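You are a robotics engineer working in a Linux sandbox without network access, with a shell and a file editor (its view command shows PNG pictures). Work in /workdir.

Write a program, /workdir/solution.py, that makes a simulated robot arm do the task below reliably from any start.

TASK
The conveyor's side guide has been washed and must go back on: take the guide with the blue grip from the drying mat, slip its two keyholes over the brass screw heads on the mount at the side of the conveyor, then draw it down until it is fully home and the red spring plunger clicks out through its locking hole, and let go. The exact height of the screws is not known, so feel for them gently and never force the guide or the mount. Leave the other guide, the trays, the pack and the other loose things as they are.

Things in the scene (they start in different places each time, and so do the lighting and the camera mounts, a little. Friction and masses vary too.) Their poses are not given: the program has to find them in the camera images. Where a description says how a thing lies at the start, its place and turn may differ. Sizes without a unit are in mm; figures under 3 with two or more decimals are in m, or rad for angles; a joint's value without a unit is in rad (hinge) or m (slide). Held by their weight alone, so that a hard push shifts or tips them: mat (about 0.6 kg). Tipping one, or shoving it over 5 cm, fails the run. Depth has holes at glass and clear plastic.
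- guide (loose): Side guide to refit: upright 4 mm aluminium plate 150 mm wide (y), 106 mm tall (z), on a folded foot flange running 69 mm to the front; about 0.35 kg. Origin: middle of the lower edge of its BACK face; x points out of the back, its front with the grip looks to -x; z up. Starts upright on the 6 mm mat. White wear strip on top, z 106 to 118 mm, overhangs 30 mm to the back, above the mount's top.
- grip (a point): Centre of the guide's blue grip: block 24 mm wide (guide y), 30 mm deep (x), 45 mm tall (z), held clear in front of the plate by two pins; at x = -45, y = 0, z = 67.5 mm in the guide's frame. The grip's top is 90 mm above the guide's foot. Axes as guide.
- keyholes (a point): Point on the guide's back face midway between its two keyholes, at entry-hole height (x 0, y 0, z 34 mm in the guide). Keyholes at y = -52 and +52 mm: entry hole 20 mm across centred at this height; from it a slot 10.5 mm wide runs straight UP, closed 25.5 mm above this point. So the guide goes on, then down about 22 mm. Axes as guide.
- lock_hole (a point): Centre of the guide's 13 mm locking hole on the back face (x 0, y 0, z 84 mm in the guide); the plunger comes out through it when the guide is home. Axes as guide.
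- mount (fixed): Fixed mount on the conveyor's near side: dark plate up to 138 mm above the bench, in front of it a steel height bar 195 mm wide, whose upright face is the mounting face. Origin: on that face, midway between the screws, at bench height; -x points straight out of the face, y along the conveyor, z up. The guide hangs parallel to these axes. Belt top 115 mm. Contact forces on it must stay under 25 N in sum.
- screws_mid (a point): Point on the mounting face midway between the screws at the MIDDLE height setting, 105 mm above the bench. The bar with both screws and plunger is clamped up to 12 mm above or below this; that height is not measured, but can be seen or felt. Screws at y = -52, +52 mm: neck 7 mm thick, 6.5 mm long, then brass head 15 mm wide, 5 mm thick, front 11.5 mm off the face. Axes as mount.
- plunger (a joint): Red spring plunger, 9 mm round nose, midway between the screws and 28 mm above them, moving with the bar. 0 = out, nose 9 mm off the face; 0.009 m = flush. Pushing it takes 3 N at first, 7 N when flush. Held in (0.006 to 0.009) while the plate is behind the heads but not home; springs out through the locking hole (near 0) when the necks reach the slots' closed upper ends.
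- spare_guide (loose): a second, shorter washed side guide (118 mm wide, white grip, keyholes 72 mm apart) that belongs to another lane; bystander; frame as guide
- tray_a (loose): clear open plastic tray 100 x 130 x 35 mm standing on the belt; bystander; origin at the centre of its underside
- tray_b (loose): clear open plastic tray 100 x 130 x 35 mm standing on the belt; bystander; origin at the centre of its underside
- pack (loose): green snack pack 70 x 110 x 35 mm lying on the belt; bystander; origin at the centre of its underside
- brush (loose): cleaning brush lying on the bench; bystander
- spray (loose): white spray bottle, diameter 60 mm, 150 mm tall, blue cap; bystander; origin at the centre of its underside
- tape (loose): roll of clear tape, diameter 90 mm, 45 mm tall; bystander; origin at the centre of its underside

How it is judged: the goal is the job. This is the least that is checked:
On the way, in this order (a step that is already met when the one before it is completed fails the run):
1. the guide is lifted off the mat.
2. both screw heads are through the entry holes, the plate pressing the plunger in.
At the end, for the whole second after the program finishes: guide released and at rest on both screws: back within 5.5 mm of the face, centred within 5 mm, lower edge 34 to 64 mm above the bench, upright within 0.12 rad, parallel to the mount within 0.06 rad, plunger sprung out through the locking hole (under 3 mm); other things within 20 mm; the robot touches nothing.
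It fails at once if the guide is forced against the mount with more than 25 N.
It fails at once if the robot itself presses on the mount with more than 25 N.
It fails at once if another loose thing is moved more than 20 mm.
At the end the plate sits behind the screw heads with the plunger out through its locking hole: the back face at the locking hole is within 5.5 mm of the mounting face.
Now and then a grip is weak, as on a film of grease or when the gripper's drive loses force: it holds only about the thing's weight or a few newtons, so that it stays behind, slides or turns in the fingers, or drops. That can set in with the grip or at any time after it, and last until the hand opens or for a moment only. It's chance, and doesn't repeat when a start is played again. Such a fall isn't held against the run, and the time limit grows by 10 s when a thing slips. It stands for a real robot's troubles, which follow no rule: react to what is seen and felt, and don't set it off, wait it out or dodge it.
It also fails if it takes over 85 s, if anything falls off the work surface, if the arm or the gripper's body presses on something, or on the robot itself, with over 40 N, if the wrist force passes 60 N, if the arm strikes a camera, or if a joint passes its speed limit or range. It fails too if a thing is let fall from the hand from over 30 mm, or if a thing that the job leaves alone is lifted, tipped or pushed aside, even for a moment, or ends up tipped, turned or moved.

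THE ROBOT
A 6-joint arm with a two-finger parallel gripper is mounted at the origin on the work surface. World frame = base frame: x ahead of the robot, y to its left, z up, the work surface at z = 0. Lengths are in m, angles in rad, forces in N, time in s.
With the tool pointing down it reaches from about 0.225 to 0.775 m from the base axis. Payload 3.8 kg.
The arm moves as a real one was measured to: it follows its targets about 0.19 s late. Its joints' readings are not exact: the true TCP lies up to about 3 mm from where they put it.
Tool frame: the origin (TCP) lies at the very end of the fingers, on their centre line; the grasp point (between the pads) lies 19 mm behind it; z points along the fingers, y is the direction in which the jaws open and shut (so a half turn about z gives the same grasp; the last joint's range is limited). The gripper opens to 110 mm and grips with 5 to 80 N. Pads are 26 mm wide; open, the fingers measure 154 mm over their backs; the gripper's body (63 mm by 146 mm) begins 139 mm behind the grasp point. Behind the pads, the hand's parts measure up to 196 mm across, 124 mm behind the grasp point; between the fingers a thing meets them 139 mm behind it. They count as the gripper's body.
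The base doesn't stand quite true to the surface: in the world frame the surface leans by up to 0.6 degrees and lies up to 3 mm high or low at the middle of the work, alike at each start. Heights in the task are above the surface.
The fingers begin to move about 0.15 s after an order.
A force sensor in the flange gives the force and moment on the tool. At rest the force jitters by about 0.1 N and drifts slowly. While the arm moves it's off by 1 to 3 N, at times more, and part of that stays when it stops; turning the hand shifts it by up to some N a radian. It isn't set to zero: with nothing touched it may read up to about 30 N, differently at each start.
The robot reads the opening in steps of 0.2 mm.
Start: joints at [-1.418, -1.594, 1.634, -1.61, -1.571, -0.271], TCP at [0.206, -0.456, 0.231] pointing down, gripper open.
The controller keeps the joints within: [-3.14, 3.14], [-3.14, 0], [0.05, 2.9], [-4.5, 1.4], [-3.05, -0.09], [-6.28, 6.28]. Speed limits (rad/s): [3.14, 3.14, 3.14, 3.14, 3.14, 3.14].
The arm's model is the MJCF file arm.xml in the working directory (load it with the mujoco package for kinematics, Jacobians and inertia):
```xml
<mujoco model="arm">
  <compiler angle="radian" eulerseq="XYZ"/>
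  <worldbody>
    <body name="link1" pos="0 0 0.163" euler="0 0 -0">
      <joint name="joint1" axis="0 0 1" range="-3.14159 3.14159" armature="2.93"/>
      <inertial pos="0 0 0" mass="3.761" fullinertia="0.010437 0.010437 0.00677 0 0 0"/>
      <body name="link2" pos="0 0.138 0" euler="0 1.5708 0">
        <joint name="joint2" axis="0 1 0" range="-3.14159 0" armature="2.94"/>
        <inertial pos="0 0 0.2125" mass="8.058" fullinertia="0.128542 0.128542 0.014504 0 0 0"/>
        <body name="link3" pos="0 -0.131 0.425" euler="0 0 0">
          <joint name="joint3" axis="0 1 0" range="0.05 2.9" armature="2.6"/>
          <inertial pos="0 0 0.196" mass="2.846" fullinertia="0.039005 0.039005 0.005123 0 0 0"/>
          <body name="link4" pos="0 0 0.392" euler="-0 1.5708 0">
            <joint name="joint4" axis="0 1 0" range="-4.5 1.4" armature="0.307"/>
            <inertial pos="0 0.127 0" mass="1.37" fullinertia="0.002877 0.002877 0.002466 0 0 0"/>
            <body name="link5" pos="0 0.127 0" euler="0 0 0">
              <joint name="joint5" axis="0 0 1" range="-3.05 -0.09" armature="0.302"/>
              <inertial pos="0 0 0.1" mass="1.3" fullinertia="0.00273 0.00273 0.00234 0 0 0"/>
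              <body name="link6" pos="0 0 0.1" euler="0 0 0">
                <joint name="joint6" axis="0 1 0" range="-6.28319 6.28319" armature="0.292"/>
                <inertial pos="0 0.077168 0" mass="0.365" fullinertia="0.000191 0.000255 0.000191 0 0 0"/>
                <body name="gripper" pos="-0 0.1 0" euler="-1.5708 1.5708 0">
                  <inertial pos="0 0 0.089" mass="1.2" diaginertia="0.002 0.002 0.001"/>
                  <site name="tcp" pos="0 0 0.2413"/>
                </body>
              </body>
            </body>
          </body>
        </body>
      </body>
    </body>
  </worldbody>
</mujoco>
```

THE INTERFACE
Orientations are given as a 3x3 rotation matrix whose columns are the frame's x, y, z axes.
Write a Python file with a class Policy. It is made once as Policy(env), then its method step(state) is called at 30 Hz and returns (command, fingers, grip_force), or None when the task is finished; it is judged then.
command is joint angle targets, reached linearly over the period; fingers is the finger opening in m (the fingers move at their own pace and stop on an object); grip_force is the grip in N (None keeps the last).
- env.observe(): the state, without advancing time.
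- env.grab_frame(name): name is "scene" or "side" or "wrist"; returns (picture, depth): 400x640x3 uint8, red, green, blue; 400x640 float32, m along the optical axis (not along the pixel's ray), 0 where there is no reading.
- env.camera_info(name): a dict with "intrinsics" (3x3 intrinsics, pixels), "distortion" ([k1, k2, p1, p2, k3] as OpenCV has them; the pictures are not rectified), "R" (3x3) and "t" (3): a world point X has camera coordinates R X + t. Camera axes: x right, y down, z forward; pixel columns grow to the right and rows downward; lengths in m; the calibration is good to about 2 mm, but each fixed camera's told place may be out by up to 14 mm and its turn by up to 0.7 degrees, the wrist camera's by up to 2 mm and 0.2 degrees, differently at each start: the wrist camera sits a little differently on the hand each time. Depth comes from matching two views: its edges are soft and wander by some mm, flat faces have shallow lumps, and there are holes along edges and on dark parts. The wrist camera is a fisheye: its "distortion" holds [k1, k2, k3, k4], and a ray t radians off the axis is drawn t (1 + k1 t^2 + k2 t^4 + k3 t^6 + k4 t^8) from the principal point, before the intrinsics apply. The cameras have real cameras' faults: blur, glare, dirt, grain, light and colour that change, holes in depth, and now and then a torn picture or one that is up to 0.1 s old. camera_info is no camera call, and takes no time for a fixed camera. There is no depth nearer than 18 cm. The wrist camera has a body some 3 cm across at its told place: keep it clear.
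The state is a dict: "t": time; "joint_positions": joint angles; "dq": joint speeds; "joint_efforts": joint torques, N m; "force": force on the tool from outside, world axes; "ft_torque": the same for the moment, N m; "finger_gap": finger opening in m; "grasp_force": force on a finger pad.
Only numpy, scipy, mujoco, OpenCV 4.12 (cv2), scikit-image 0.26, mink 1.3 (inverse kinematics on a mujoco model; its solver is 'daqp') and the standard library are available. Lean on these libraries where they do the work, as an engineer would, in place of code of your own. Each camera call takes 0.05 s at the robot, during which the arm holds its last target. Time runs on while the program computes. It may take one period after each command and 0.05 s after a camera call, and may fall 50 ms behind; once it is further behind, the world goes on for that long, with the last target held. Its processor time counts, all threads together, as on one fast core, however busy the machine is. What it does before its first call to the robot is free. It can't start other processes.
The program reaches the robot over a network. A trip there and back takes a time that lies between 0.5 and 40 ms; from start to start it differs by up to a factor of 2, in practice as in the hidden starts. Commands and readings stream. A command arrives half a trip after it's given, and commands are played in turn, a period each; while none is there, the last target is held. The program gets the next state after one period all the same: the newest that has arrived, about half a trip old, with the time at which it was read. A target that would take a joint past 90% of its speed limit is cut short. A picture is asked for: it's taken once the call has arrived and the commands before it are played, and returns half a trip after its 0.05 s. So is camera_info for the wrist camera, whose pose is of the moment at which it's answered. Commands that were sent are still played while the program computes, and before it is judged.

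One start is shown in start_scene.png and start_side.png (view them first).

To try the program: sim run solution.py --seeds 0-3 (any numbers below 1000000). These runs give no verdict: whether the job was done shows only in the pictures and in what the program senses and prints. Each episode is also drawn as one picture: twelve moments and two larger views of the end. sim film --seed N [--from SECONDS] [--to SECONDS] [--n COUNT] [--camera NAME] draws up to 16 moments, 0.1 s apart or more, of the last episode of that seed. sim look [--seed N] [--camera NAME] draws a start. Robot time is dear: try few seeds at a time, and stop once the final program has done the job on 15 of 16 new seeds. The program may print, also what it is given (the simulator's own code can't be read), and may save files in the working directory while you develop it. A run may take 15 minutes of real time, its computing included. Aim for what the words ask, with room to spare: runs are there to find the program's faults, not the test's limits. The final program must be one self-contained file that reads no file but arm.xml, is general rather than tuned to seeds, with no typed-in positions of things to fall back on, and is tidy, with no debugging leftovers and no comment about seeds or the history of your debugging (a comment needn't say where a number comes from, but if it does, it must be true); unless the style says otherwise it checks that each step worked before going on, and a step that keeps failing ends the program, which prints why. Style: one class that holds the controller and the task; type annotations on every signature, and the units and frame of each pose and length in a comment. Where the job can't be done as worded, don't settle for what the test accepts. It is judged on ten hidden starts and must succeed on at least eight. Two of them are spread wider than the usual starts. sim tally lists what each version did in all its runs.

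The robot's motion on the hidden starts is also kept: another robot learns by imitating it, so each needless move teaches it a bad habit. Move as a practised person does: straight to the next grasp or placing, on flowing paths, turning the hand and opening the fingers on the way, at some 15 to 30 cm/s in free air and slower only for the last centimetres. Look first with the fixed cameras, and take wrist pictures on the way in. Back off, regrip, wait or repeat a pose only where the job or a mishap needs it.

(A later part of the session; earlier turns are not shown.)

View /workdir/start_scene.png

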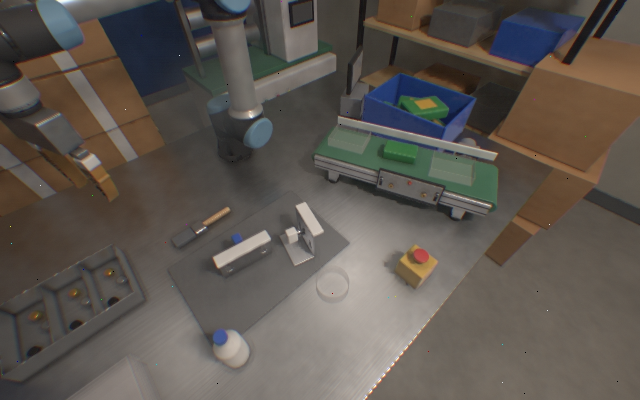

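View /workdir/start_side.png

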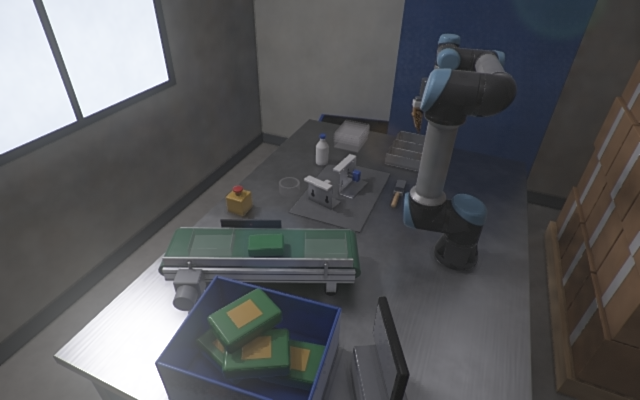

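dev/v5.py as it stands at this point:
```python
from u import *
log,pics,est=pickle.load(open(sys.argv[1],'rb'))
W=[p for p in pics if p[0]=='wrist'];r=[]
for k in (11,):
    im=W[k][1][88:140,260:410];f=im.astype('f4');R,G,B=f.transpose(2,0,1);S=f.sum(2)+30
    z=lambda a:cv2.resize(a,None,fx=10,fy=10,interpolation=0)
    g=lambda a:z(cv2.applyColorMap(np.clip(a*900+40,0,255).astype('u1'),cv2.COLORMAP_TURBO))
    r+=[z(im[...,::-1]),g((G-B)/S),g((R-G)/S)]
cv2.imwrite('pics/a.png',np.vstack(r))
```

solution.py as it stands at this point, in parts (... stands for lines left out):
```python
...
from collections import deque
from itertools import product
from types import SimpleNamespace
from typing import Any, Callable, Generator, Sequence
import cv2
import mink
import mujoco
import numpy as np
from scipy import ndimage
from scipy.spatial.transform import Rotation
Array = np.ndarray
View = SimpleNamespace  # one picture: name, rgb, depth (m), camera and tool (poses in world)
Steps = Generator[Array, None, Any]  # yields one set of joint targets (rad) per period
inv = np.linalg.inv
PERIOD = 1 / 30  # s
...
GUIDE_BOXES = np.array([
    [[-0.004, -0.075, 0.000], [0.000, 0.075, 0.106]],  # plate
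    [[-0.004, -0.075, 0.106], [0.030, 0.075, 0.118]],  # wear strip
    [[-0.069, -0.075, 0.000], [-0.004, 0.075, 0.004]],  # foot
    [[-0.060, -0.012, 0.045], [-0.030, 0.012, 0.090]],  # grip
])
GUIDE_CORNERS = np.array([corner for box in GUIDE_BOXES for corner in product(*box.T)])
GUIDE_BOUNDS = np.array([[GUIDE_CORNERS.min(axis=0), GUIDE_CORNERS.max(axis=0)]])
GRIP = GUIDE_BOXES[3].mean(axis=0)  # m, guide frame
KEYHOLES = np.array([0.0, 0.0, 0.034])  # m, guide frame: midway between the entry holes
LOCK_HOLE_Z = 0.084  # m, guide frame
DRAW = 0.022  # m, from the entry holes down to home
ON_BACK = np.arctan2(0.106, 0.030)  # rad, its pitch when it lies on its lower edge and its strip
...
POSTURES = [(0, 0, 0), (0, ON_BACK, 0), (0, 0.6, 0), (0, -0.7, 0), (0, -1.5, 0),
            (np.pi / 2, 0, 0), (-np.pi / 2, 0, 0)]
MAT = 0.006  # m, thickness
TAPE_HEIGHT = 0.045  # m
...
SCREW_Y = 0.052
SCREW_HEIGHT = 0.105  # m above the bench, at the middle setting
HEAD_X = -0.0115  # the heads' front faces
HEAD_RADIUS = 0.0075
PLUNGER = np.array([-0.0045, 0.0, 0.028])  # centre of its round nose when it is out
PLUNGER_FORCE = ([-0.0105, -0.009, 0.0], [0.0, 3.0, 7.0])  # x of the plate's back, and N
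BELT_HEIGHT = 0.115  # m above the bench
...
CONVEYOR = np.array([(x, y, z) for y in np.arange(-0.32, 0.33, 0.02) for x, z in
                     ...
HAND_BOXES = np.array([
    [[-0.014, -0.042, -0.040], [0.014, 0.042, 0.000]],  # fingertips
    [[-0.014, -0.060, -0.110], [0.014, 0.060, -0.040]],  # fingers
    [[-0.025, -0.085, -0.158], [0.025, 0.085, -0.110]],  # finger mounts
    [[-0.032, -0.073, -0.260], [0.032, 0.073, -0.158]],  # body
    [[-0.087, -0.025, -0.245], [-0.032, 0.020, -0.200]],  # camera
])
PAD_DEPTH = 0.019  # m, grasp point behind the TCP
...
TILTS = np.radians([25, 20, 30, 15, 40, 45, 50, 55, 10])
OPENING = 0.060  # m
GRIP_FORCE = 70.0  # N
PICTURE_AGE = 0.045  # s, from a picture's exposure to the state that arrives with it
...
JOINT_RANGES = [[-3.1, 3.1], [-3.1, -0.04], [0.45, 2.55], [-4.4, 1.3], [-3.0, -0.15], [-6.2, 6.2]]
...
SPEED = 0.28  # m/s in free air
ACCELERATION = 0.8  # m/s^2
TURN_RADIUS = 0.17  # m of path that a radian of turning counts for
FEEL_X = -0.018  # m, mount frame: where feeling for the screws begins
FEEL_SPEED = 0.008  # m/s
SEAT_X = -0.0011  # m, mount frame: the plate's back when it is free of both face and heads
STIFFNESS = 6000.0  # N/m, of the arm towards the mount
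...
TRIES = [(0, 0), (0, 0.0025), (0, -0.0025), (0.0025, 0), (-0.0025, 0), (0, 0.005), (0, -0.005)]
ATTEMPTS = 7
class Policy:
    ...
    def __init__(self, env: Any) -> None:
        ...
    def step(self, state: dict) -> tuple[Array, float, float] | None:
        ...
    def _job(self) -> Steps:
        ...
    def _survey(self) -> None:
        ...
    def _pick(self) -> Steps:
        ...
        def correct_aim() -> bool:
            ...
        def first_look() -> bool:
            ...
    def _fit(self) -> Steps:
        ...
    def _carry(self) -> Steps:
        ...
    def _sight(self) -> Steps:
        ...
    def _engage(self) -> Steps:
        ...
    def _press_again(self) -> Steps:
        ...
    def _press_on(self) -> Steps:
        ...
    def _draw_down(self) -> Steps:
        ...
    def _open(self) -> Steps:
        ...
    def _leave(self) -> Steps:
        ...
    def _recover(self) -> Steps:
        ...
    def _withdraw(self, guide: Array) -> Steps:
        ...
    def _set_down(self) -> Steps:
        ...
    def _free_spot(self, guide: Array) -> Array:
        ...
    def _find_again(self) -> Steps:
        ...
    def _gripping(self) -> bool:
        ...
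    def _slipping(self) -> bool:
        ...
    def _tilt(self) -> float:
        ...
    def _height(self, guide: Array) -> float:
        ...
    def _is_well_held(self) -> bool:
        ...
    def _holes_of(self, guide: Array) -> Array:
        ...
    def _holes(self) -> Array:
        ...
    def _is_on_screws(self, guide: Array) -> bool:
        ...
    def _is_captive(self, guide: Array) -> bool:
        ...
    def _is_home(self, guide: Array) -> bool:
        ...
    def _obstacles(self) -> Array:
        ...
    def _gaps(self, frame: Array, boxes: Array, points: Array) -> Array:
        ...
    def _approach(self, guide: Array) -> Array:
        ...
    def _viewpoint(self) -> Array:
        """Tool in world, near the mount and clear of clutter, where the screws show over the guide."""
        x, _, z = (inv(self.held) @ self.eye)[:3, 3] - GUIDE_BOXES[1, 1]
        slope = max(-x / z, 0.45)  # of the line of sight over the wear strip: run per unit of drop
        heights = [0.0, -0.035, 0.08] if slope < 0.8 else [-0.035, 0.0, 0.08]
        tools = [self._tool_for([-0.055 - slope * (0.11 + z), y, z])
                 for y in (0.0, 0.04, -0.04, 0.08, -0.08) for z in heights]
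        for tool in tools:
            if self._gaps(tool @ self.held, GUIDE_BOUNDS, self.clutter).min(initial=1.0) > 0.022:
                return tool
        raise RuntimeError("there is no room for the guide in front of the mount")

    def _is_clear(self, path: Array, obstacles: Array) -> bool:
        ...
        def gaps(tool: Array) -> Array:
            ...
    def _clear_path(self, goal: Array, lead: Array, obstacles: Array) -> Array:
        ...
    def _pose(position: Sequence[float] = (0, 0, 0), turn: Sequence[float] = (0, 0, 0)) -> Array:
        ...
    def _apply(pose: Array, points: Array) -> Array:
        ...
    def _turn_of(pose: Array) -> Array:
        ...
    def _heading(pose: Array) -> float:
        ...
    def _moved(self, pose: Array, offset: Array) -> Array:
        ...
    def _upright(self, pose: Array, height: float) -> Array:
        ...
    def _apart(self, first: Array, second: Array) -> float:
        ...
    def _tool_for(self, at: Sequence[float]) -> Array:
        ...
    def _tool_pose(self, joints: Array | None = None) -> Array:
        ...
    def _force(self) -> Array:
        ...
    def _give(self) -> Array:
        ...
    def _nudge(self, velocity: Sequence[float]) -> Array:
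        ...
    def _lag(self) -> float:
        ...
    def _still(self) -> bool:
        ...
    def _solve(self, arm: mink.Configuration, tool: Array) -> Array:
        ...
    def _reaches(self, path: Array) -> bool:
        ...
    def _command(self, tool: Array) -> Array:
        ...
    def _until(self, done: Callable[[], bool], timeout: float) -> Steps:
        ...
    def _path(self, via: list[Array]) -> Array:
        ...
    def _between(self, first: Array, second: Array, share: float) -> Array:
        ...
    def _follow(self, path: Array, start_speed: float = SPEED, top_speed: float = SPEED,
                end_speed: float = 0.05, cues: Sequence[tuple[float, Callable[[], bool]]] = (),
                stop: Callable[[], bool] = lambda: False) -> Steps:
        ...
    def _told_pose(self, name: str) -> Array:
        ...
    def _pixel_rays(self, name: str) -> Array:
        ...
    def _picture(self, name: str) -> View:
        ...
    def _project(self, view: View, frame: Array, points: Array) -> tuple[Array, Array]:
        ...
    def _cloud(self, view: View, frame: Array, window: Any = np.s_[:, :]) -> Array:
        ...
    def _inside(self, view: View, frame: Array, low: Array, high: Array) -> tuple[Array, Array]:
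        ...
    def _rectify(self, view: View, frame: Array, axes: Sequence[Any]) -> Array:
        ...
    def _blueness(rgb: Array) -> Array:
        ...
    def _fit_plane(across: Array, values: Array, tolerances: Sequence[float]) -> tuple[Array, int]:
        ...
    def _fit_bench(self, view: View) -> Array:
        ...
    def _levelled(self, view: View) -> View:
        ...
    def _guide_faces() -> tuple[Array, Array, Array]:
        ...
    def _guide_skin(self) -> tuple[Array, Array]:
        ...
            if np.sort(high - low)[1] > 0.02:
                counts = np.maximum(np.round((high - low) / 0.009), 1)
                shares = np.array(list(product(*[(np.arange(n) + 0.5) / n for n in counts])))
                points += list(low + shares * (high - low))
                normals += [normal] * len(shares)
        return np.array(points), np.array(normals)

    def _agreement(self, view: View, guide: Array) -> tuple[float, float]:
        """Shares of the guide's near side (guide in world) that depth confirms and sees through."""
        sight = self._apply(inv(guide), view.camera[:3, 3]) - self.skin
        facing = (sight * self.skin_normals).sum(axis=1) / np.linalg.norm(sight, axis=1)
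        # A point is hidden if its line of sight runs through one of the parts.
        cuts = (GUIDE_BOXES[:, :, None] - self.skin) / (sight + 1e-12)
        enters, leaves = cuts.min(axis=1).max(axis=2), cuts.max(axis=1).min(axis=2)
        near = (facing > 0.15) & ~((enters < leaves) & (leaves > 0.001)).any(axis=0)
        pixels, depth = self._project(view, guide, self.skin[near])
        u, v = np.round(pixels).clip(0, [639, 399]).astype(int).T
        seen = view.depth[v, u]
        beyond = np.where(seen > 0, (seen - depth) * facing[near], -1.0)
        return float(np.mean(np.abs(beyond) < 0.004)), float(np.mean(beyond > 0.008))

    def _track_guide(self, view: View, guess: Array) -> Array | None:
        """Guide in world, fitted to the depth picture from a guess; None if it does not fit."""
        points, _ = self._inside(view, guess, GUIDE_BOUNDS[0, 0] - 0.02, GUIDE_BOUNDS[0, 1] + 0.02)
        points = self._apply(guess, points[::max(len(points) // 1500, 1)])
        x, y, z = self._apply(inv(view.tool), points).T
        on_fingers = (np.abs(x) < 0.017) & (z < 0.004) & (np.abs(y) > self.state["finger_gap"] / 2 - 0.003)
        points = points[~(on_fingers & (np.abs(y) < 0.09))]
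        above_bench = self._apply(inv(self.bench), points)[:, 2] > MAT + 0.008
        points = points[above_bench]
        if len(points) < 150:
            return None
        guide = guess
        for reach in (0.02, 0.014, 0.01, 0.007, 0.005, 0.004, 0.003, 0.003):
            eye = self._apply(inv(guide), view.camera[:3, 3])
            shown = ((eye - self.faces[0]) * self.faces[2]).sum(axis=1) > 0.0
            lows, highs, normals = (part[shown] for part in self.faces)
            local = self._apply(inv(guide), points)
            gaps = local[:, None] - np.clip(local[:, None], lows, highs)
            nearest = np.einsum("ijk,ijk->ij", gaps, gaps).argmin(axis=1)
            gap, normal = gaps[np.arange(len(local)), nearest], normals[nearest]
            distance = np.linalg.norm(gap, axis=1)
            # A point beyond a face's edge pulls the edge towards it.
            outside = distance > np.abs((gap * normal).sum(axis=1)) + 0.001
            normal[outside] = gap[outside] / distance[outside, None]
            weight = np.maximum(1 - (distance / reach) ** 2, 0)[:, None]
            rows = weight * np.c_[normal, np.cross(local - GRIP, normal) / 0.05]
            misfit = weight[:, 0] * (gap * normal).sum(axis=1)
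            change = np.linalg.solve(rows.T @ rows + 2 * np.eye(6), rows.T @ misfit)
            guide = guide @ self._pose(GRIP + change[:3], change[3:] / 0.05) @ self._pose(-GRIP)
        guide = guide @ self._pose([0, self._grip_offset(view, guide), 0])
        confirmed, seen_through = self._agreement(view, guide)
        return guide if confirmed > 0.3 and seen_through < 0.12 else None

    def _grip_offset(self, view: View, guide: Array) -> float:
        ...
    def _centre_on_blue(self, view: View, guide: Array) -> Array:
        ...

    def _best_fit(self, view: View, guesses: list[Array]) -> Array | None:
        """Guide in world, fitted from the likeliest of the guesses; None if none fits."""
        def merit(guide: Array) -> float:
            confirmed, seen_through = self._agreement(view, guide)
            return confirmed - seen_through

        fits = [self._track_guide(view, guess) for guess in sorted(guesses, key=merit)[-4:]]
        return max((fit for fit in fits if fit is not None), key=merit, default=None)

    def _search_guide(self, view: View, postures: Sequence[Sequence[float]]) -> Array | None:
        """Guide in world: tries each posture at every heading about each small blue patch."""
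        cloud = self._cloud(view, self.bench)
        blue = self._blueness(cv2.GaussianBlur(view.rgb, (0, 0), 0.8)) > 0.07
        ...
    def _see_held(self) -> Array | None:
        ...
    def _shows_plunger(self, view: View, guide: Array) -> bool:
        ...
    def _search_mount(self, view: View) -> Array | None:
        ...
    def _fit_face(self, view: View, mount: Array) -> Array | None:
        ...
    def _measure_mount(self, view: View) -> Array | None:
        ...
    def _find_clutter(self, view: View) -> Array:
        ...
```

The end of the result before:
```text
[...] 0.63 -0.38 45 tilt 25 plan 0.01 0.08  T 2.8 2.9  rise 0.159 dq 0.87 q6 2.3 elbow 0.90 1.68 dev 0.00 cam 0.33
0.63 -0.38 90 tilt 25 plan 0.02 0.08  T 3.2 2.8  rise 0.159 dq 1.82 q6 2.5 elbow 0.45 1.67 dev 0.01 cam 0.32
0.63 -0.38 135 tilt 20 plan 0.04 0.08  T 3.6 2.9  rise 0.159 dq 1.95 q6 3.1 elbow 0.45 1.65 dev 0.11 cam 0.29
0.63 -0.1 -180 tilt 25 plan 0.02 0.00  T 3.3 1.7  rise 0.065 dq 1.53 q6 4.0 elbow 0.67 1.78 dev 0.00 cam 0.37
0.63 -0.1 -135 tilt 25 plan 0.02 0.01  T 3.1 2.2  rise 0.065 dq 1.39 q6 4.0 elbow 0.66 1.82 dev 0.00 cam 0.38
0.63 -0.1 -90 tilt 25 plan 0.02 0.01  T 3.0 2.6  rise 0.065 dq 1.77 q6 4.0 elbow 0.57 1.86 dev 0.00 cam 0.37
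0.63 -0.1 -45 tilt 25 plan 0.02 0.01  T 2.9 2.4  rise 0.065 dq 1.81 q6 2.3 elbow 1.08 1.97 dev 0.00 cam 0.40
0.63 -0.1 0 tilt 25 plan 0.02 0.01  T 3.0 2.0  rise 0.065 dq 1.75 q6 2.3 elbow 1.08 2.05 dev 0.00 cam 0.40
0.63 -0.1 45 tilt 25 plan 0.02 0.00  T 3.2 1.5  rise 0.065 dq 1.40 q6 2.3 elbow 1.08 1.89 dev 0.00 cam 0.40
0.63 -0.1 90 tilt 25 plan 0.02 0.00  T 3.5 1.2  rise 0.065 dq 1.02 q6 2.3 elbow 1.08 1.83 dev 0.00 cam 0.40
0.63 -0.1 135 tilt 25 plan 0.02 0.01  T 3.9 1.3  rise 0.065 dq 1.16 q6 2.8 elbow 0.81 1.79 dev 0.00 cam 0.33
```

```bash
cd /workdir; python - <<'E'
s=open('solution.py').read()
def rep(a,b):
    global s
    assert s.count(a)==1,a; s=s.replace(a,b)
rep("confirmed > 0.3 and seen_through < 0.12","confirmed > 0.35 and seen_through < 0.2")
i=s.index("        heights = [0.0, -0.035");j=s.index("            if self._gaps(tool @ self.held, GUIDE_BOUNDS, self.clutter).min(initial=1.0) > 0.022")
s=s[:i]+'''        best_z = 0.0 if slope < 0.8 else -0.035
        places = product((0.0, 0.02, -0.02, 0.04, -0.04, 0.07, -0.07), (0.0, -0.02, -0.035, 0.04, 0.08))
        for y, z in sorted(places, key=lambda place: abs(place[0]) + 1.5 * abs(place[1] - best_z)):
            tool = self._tool_for([-0.055 - slope * (0.11 + z), y, z])
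'''+s[j:]
open('solution.py','w').write(s)
E
OMP_NUM_THREADS=1 python dev/t3.py | head -21 | cut -c1-170; cat > dev/t4.py <<'E'
exec(open('dev/t3.py').read().split('def go')[0])
ax=[]
for f in sorted(glob.glob('data/cap*'))[:12]:
    d=pickle.load(open(f,'rb'));P=S.Policy(Env(d));P._survey();A=Ax();A.title=f[-10:]
    o=P._obstacles();A.scatter(o[:,1],o[:,0],c=o[:,2]);b=np.array([[-.069,-.075,0],[-.069,.075,0],[.03,.075,0],[.03,-.075,0],[-.069,-.075,0]])
    for G in (P.guide,P.mount@T(np.eye(3),[-.123,0,0])):
        c=app(G,b);A.plot(c[:,1],c[:,0])
    ax.append(A)
save(ax,3,'pics/a.png',640,400)
E
python dev/t4.py
```

View /workdir/pics/a.png

```text
286532.pkl 0.21 885 [0.69 0.09] tilt 25 plan 0.02 0.02  T 2.5 2.3  rise 0.066 dq 1.41 q6 2.2 elbow 1.42 2.54 dev 0.00 cam 0.47 [-0.123  0.    -0.   ]
286724.pkl 0.25 889 [0.74 0.11] tilt 25 plan 0.02 0.01  T 2.5 2.5  rise 0.066 dq 1.50 q6 2.3 elbow 1.42 2.38 dev 0.00 cam 0.49 [-0.123  0.     0.   ]
data/cap_1799217287245.pkl the scene camera does not show both the guide and the mount
287394.pkl 0.17 1010 [0.8  0.08] tilt 25 plan 0.02 0.09  T 3.1 2.6  rise 0.159 dq 1.21 q6 2.7 elbow 1.31 1.80 dev 0.00 cam 0.46 [-0.123  0.    -0.   ]
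300260.pkl 0.20 955 [0.77 0.07] tilt 25 plan 0.02 0.12  T 2.3 3.4  rise 0.159 dq 0.80 q6 2.2 elbow 0.96 2.02 dev 0.00 cam 0.39 [-0.123  0.02  -0.   ]
336784.pkl 0.23 848 [0.68 0.04] tilt 25 plan 0.02 0.01  T 2.6 2.6  rise 0.065 dq 2.09 q6 2.4 elbow 1.63 2.37 dev 0.00 cam 0.51 [-0.123 -0.    -0.   ]
340118.pkl 0.22 927 [0.8  0.11] tilt 25 plan 0.02 0.01  T 3.0 2.0  rise 0.066 dq 1.76 q6 4.0 elbow 1.18 1.82 dev 0.00 cam 0.42 [-0.123  0.    -0.   ]
352468.pkl 0.24 830 [0.77 0.08] tilt 25 plan 0.02 0.01  T 2.9 2.1  rise 0.066 dq 1.71 q6 4.1 elbow 1.29 1.90 dev 0.00 cam 0.47 [-0.123  0.     0.   ]
355524.pkl 0.24 815 [0.79 0.06] tilt 25 plan 0.02 0.01  T 3.0 2.4  rise 0.067 dq 1.37 q6 4.2 elbow 0.85 1.87 dev 0.00 cam 0.42 [-0.123 -0.     0.   ]
358961.pkl 0.24 803 [0.82 0.04] tilt 25 plan 0.02 0.00  T 3.3 1.4  rise 0.065 dq 1.03 q6 2.5 elbow 1.39 1.84 dev 0.00 cam 0.48 [-0.123 -0.     0.   ]
data/cap_2_361118.pkl the scene camera does not show both the guide and the mount
366760.pkl 0.25 761 [0.85 0.03] tilt 25 plan 0.02 0.09  T 3.2 2.5  rise 0.159 dq 1.13 q6 2.7 elbow 0.86 1.72 dev 0.00 cam 0.35 [-0.123  0.02  -0.   ]
379168.pkl 0.18 905 [0.73 0.09] tilt 25 plan 0.02 0.13  T 2.2 3.4  rise 0.159 dq 1.28 q6 2.2 elbow 1.30 2.21 dev 0.00 cam 0.42 [-0.123 -0.     0.   ]
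381568.pkl 0.18 739 [0.74 0.08] tilt 25 plan 0.02 0.01  T 2.6 2.2  rise 0.066 dq 1.28 q6 2.4 elbow 1.04 2.05 dev 0.00 cam 0.40 [-0.123  0.    -0.   ]
387394.pkl 0.22 819 [0.75 0.03] tilt 25 plan 0.02 0.01  T 2.6 2.7  rise 0.066 dq 1.82 q6 3.9 elbow 0.95 1.90 dev 0.00 cam 0.44 [-0.123 -0.    -0.   ]
390034.pkl 0.34 840 [0.84 0.05] tilt 25 plan 0.02 0.11  T 3.3 2.9  rise 0.159 dq 1.35 q6 3.2 elbow 1.02 1.73 dev 0.00 cam 0.38 [-0.123  0.    -0.   ]
393371.pkl 0.38 672 [0.74 0.09] tilt 25 plan 0.02 0.01  T 2.6 2.2  rise 0.066 dq 1.17 q6 2.3 elbow 1.03 2.25 dev 0.00 cam 0.40 [-0.123 -0.    -0.   ]
395108.pkl 0.33 996 [0.8  0.06] tilt 25 plan 0.02 0.24  T 2.7 3.0  rise 0.159 dq 1.58 q6 4.1 elbow 0.90 1.80 dev 0.00 cam 0.36 [-0.123 -0.     0.   ]
400919.pkl 0.27 659 [0.82 0.05] tilt 25 plan 0.02 0.01  T 2.9 2.0  rise 0.065 dq 1.56 q6 4.0 elbow 0.96 1.81 dev 0.00 cam 0.41 [-0.123 -0.     0.   ]
407624.pkl 0.27 919 [0.69 0.05] tilt 25 plan 0.02 0.13  T 2.0 3.9  rise 0.159 dq 1.14 q6 2.2 elbow 1.12 2.25 dev 0.00 cam 0.45 [-0.123  0.     0.   ]
409667.pkl 0.30 867 [0.79 0.09] tilt 25 plan 0.02 0.12  T 2.5 3.0  rise 0.159 dq 1.15 q6 2.3 elbow 0.93 1.82 dev 0.00 cam 0.34 [-0.123 -0.     0.   ]
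Traceback (most recent call last):
  File "/workdir/dev/t4.py", line 4, in <module>
    d=pickle.load(open(f,'rb'));P=S.Policy(Env(d));P._survey();A=Ax();A.title=f[-10:]
                                                   ~~~~~~~~~^^
  File "/workdir/solution.py", line 165, in _survey
    raise RuntimeError("the scene camera does not show both the guide and the mount")
RuntimeError: the scene camera does not show both the guide and the mount
```

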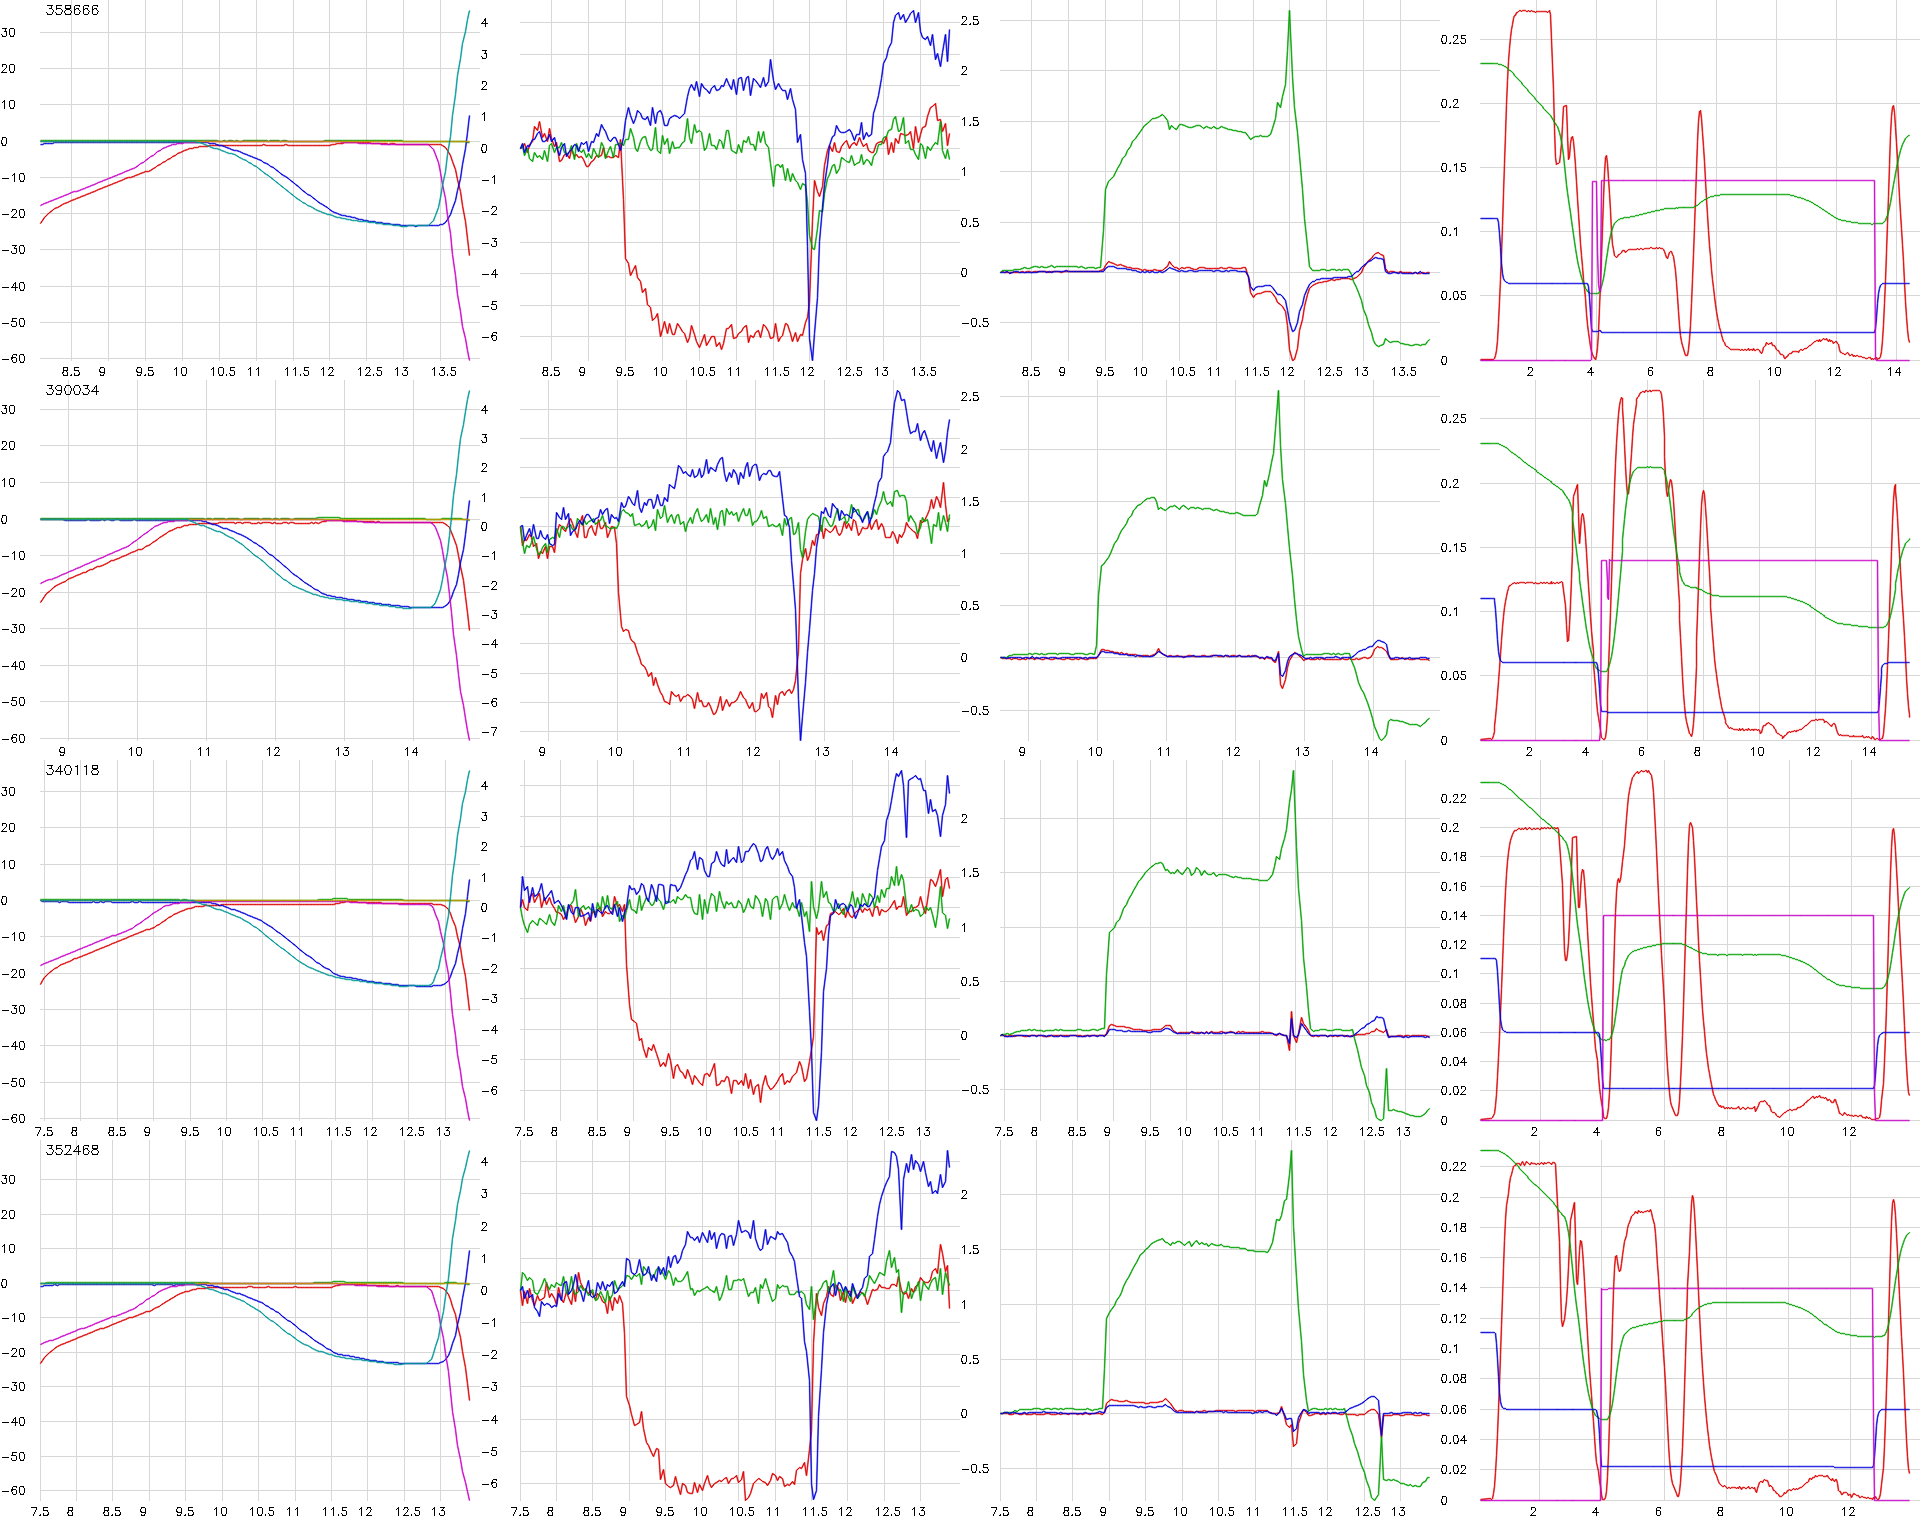

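```bash
cd /workdir; python - <<'E'
s=open('solution.py').read()
def rep(a,b):
    global s
    assert s.count(a)==1,a; s=s.replace(a,b)
rep('''    def _agreement(self, view: View, guide: Array) -> tuple[float, float]:
        """Shares of the guide's near side (guide in world) that depth confirms and sees through."""''','''    def _agreement(self, view: View, guide: Array, slack: float = 0.004) -> tuple[float, float]:
        """Shares of the guide's (in world) near side that depth confirms and sees through, to `slack` m."""''')
rep("np.abs(beyond) < 0.004)), float(np.mean(beyond > 0.008))","np.abs(beyond) < slack)), float(np.mean(beyond > 2 * slack))")
rep('''        def merit(guide: Array) -> float:
            confirmed, seen_through = self._agreement(view, guide)
''','''        def merit(guide: Array, slack: float = 0.004) -> float:
            confirmed, seen_through = self._agreement(view, guide, slack)
''')
rep('''        fits = [self._track_guide(view, guess) for guess in sorted(guesses, key=merit)[-4:]]
''','''        likeliest = sorted(guesses, key=lambda guess: merit(guess, 0.012))[-6:]
        fits = [self._track_guide(view, guess) for guess in likeliest]
''')
open('solution.py','w').write(s)
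E
cat > dev/t5.py <<'E'
exec(open('dev/t3.py').read().split('def go')[0])
for f in sorted(glob.glob('data/cap*')):
  d=pickle.load(open(f,'rb'))
  for k in range(len(d['scene'])):
    d['scene']=d['scene'][1:]+d['scene'][:1]
    P=S.Policy(Env(d));P.bench=P._fit_bench(P._picture('wrist'));o=[]
    tr=P._track_guide;n=[]
    def T2(v,g):r=tr(v,g);n.append(r);return r
    P._track_guide=T2
    for c,po in (('scene',S.POSTURES[:1]),('scene',S.POSTURES),('side',S.POSTURES[:1])):
        n.clear();v=P._levelled(P._picture(c));t=time.time();g=P._search_guide(v,po)
        o.append('None' if g is None else '%s %4.0f ok%d %s %.2fs'%(g[:3,3].round(3),np.degrees(P._heading(g)),sum(x is not None and P._apart(x,g)<.01 for x in n),np.round(P._agreement(v,g),2),time.time()-t))
    print(f[-10:-4],P._search_mount(P._levelled(P._picture('scene'))) is not None,' | '.join(o))
E
OMP_NUM_THREADS=1 python dev/t5.py; python dev/t4.py
```

View /workdir/pics/a.png

```text
286532 True [ 0.481 -0.114  0.003]  -17 ok3 [0.72 0.09] 0.17s | [ 0.481 -0.114  0.003]  -17 ok1 [0.72 0.09] 0.29s | [ 0.505 -0.105  0.004]  -13 ok4 [0.59 0.1 ] 0.12s
286532 True [ 0.481 -0.107  0.003]  -14 ok1 [0.63 0.15] 0.15s | None | [ 0.505 -0.105  0.004]  -13 ok4 [0.59 0.1 ] 0.11s
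286532 True [ 0.48  -0.114  0.002]  -16 ok3 [0.75 0.08] 0.15s | None | [ 0.505 -0.105  0.004]  -13 ok4 [0.59 0.1 ] 0.12s
286724 True [ 0.534 -0.16   0.005]  -26 ok4 [0.77 0.08] 0.15s | [ 0.534 -0.16   0.005]  -26 ok3 [0.77 0.08] 0.27s | [ 0.531 -0.15   0.001]  -24 ok4 [0.48 0.12] 0.11s
286724 True [ 0.534 -0.159  0.005]  -25 ok3 [0.75 0.1 ] 0.16s | [ 0.534 -0.16   0.005]  -25 ok1 [0.75 0.11] 0.25s | [ 0.531 -0.15   0.001]  -24 ok4 [0.48 0.12] 0.11s
286724 True [ 0.534 -0.16   0.005]  -25 ok3 [0.75 0.1 ] 0.15s | [ 0.534 -0.16   0.005]  -25 ok2 [0.74 0.1 ] 0.27s | [ 0.531 -0.15   0.001]  -24 ok4 [0.48 0.12] 0.11s
287245 True [ 0.594 -0.262  0.   ]    1 ok3 [0.73 0.1 ] 0.20s | [ 0.594 -0.262  0.   ]    1 ok1 [0.71 0.11] 0.64s | [ 0.586 -0.273 -0.004]    0 ok4 [0.43 0.06] 0.13s
287245 True [ 0.594 -0.261  0.   ]    2 ok3 [0.73 0.09] 0.18s | [ 0.594 -0.261  0.   ]    2 ok1 [0.73 0.09] 0.67s | [ 0.586 -0.273 -0.004]    0 ok4 [0.43 0.06] 0.11s
287245 True [ 0.594 -0.262  0.   ]    1 ok3 [0.74 0.07] 0.28s | [ 0.594 -0.262  0.   ]    1 ok2 [0.74 0.07] 1.05s | [ 0.586 -0.273 -0.004]    0 ok4 [0.43 0.06] 0.19s
287394 True [ 0.475 -0.192  0.004]  105 ok5 [0.81 0.05] 0.18s | [ 0.475 -0.192  0.004]  105 ok4 [0.81 0.05] 0.52s | None
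287394 True [ 0.474 -0.192  0.004]  104 ok5 [0.82 0.05] 0.27s | [ 0.474 -0.192  0.004]  104 ok5 [0.82 0.05] 0.40s | None
287394 True [ 0.472 -0.192  0.004]  105 ok5 [0.8  0.07] 0.15s | [ 0.472 -0.192  0.004]  105 ok4 [0.8  0.07] 0.26s | None
300260 True [ 0.557 -0.344  0.   ]    2 ok3 [0.82 0.09] 0.15s | [ 0.557 -0.344  0.   ]    2 ok3 [0.82 0.09] 0.29s | [ 0.56  -0.351 -0.002]    3 ok4 [0.49 0.03] 0.12s
300260 True [ 0.557 -0.346  0.   ]    2 ok3 [0.79 0.11] 0.17s | [ 0.557 -0.346  0.   ]    2 ok3 [0.79 0.11] 0.29s | [ 0.56  -0.351 -0.002]    3 ok4 [0.49 0.03] 0.13s
300260 True [ 0.557 -0.346  0.   ]    2 ok3 [0.79 0.05] 0.15s | [ 0.557 -0.346  0.   ]    2 ok3 [0.79 0.05] 0.26s | [ 0.56  -0.351 -0.002]    3 ok4 [0.49 0.03] 0.12s
336784 True [ 0.469 -0.12   0.   ]  -69 ok4 [0.7  0.05] 0.27s | [ 0.4   -0.556 -0.023]  160 ok1 [0.45 0.15] 0.94s | [ 0.504 -0.106 -0.003]  -71 ok1 [0.41 0.11] 0.21s
340118 True [ 0.446 -0.142  0.003]  165 ok4 [0.8 0.1] 0.29s | [ 0.446 -0.142  0.003]  165 ok2 [0.8 0.1] 0.97s | [ 0.416 -0.176  0.007]  168 ok3 [0.44 0.12] 0.17s
352468 True [ 0.414 -0.093  0.001] -172 ok5 [0.78 0.09] 0.19s | [ 0.414 -0.093  0.001] -172 ok4 [0.78 0.09] 0.37s | [ 0.407 -0.088 -0.004] -178 ok2 [0.53 0.11] 0.17s
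355524 True [ 0.53  -0.121  0.004] -133 ok6 [0.85 0.02] 0.41s | [ 0.53  -0.121  0.004] -133 ok5 [0.85 0.02] 0.65s | [ 0.539 -0.117  0.001] -134 ok4 [0.64 0.07] 0.10s
358961 True [ 0.517 -0.118  0.003]  100 ok5 [0.82 0.04] 0.32s | [ 0.517 -0.118  0.003]  100 ok4 [0.82 0.04] 0.27s | None
361118 True [ 0.558 -0.278  0.002]    7 ok2 [0.78 0.1 ] 0.21s | [ 0.558 -0.278  0.002]    7 ok2 [0.78 0.1 ] 0.98s | [ 0.553 -0.276 -0.003]    6 ok4 [0.48 0.05] 0.11s
366760 True [ 0.547 -0.264  0.003]  106 ok4 [0.85 0.03] 0.15s | [ 0.547 -0.264  0.003]  106 ok4 [0.85 0.03] 0.25s | None
379168 True [ 0.542 -0.301  0.002]  -43 ok4 [0.76 0.08] 0.14s | [ 0.542 -0.301  0.002]  -43 ok3 [0.76 0.08] 0.28s | None
381568 True [ 0.62  -0.229  0.005]    7 ok2 [0.69 0.05] 0.20s | [ 0.62  -0.229  0.005]    7 ok2 [0.69 0.05] 0.34s | [ 0.613 -0.223  0.006]    3 ok4 [0.6  0.09] 0.12s
387394 True [ 0.553 -0.223  0.   ]  -92 ok3 [0.79 0.02] 0.12s | [ 0.553 -0.223  0.   ]  -92 ok3 [0.79 0.02] 0.32s | [ 0.582 -0.24  -0.005]  -85 ok2 [0.43 0.13] 0.12s
390034 True [ 0.443 -0.285  0.002]  135 ok5 [0.85 0.04] 0.16s | [ 0.443 -0.285  0.002]  135 ok4 [0.85 0.04] 0.42s | None
393371 True [ 0.552 -0.156  0.001]   14 ok3 [0.7  0.09] 0.13s | [ 0.552 -0.156  0.001]   14 ok3 [0.7  0.09] 0.28s | [ 0.56  -0.179 -0.004]   16 ok1 [0.54 0.11] 0.10s
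395108 True [ 0.489 -0.229  0.004] -154 ok5 [0.8  0.06] 0.12s | [ 0.489 -0.229  0.004] -154 ok4 [0.8  0.06] 0.36s | [ 0.487 -0.228  0.005] -151 ok2 [0.39 0.07] 0.13s
400919 True [ 0.513 -0.173  0.   ] -163 ok4 [0.83 0.04] 0.14s | [ 0.513 -0.173  0.   ] -163 ok3 [0.83 0.04] 0.26s | None
407624 True [ 0.484 -0.34   0.003]  -59 ok3 [0.71 0.04] 0.11s | [ 0.484 -0.34   0.003]  -59 ok3 [0.71 0.04] 0.40s | [ 0.504 -0.356  0.002]  -57 ok2 [0.42 0.08] 0.14s
409667 True [ 0.495 -0.297  0.001]   47 ok3 [0.78 0.07] 0.12s | [ 0.495 -0.297  0.001]   47 ok3 [0.78 0.07] 0.39s | [ 0.494 -0.288  0.   ]   48 ok1 [0.53 0.06] 0.17s
```

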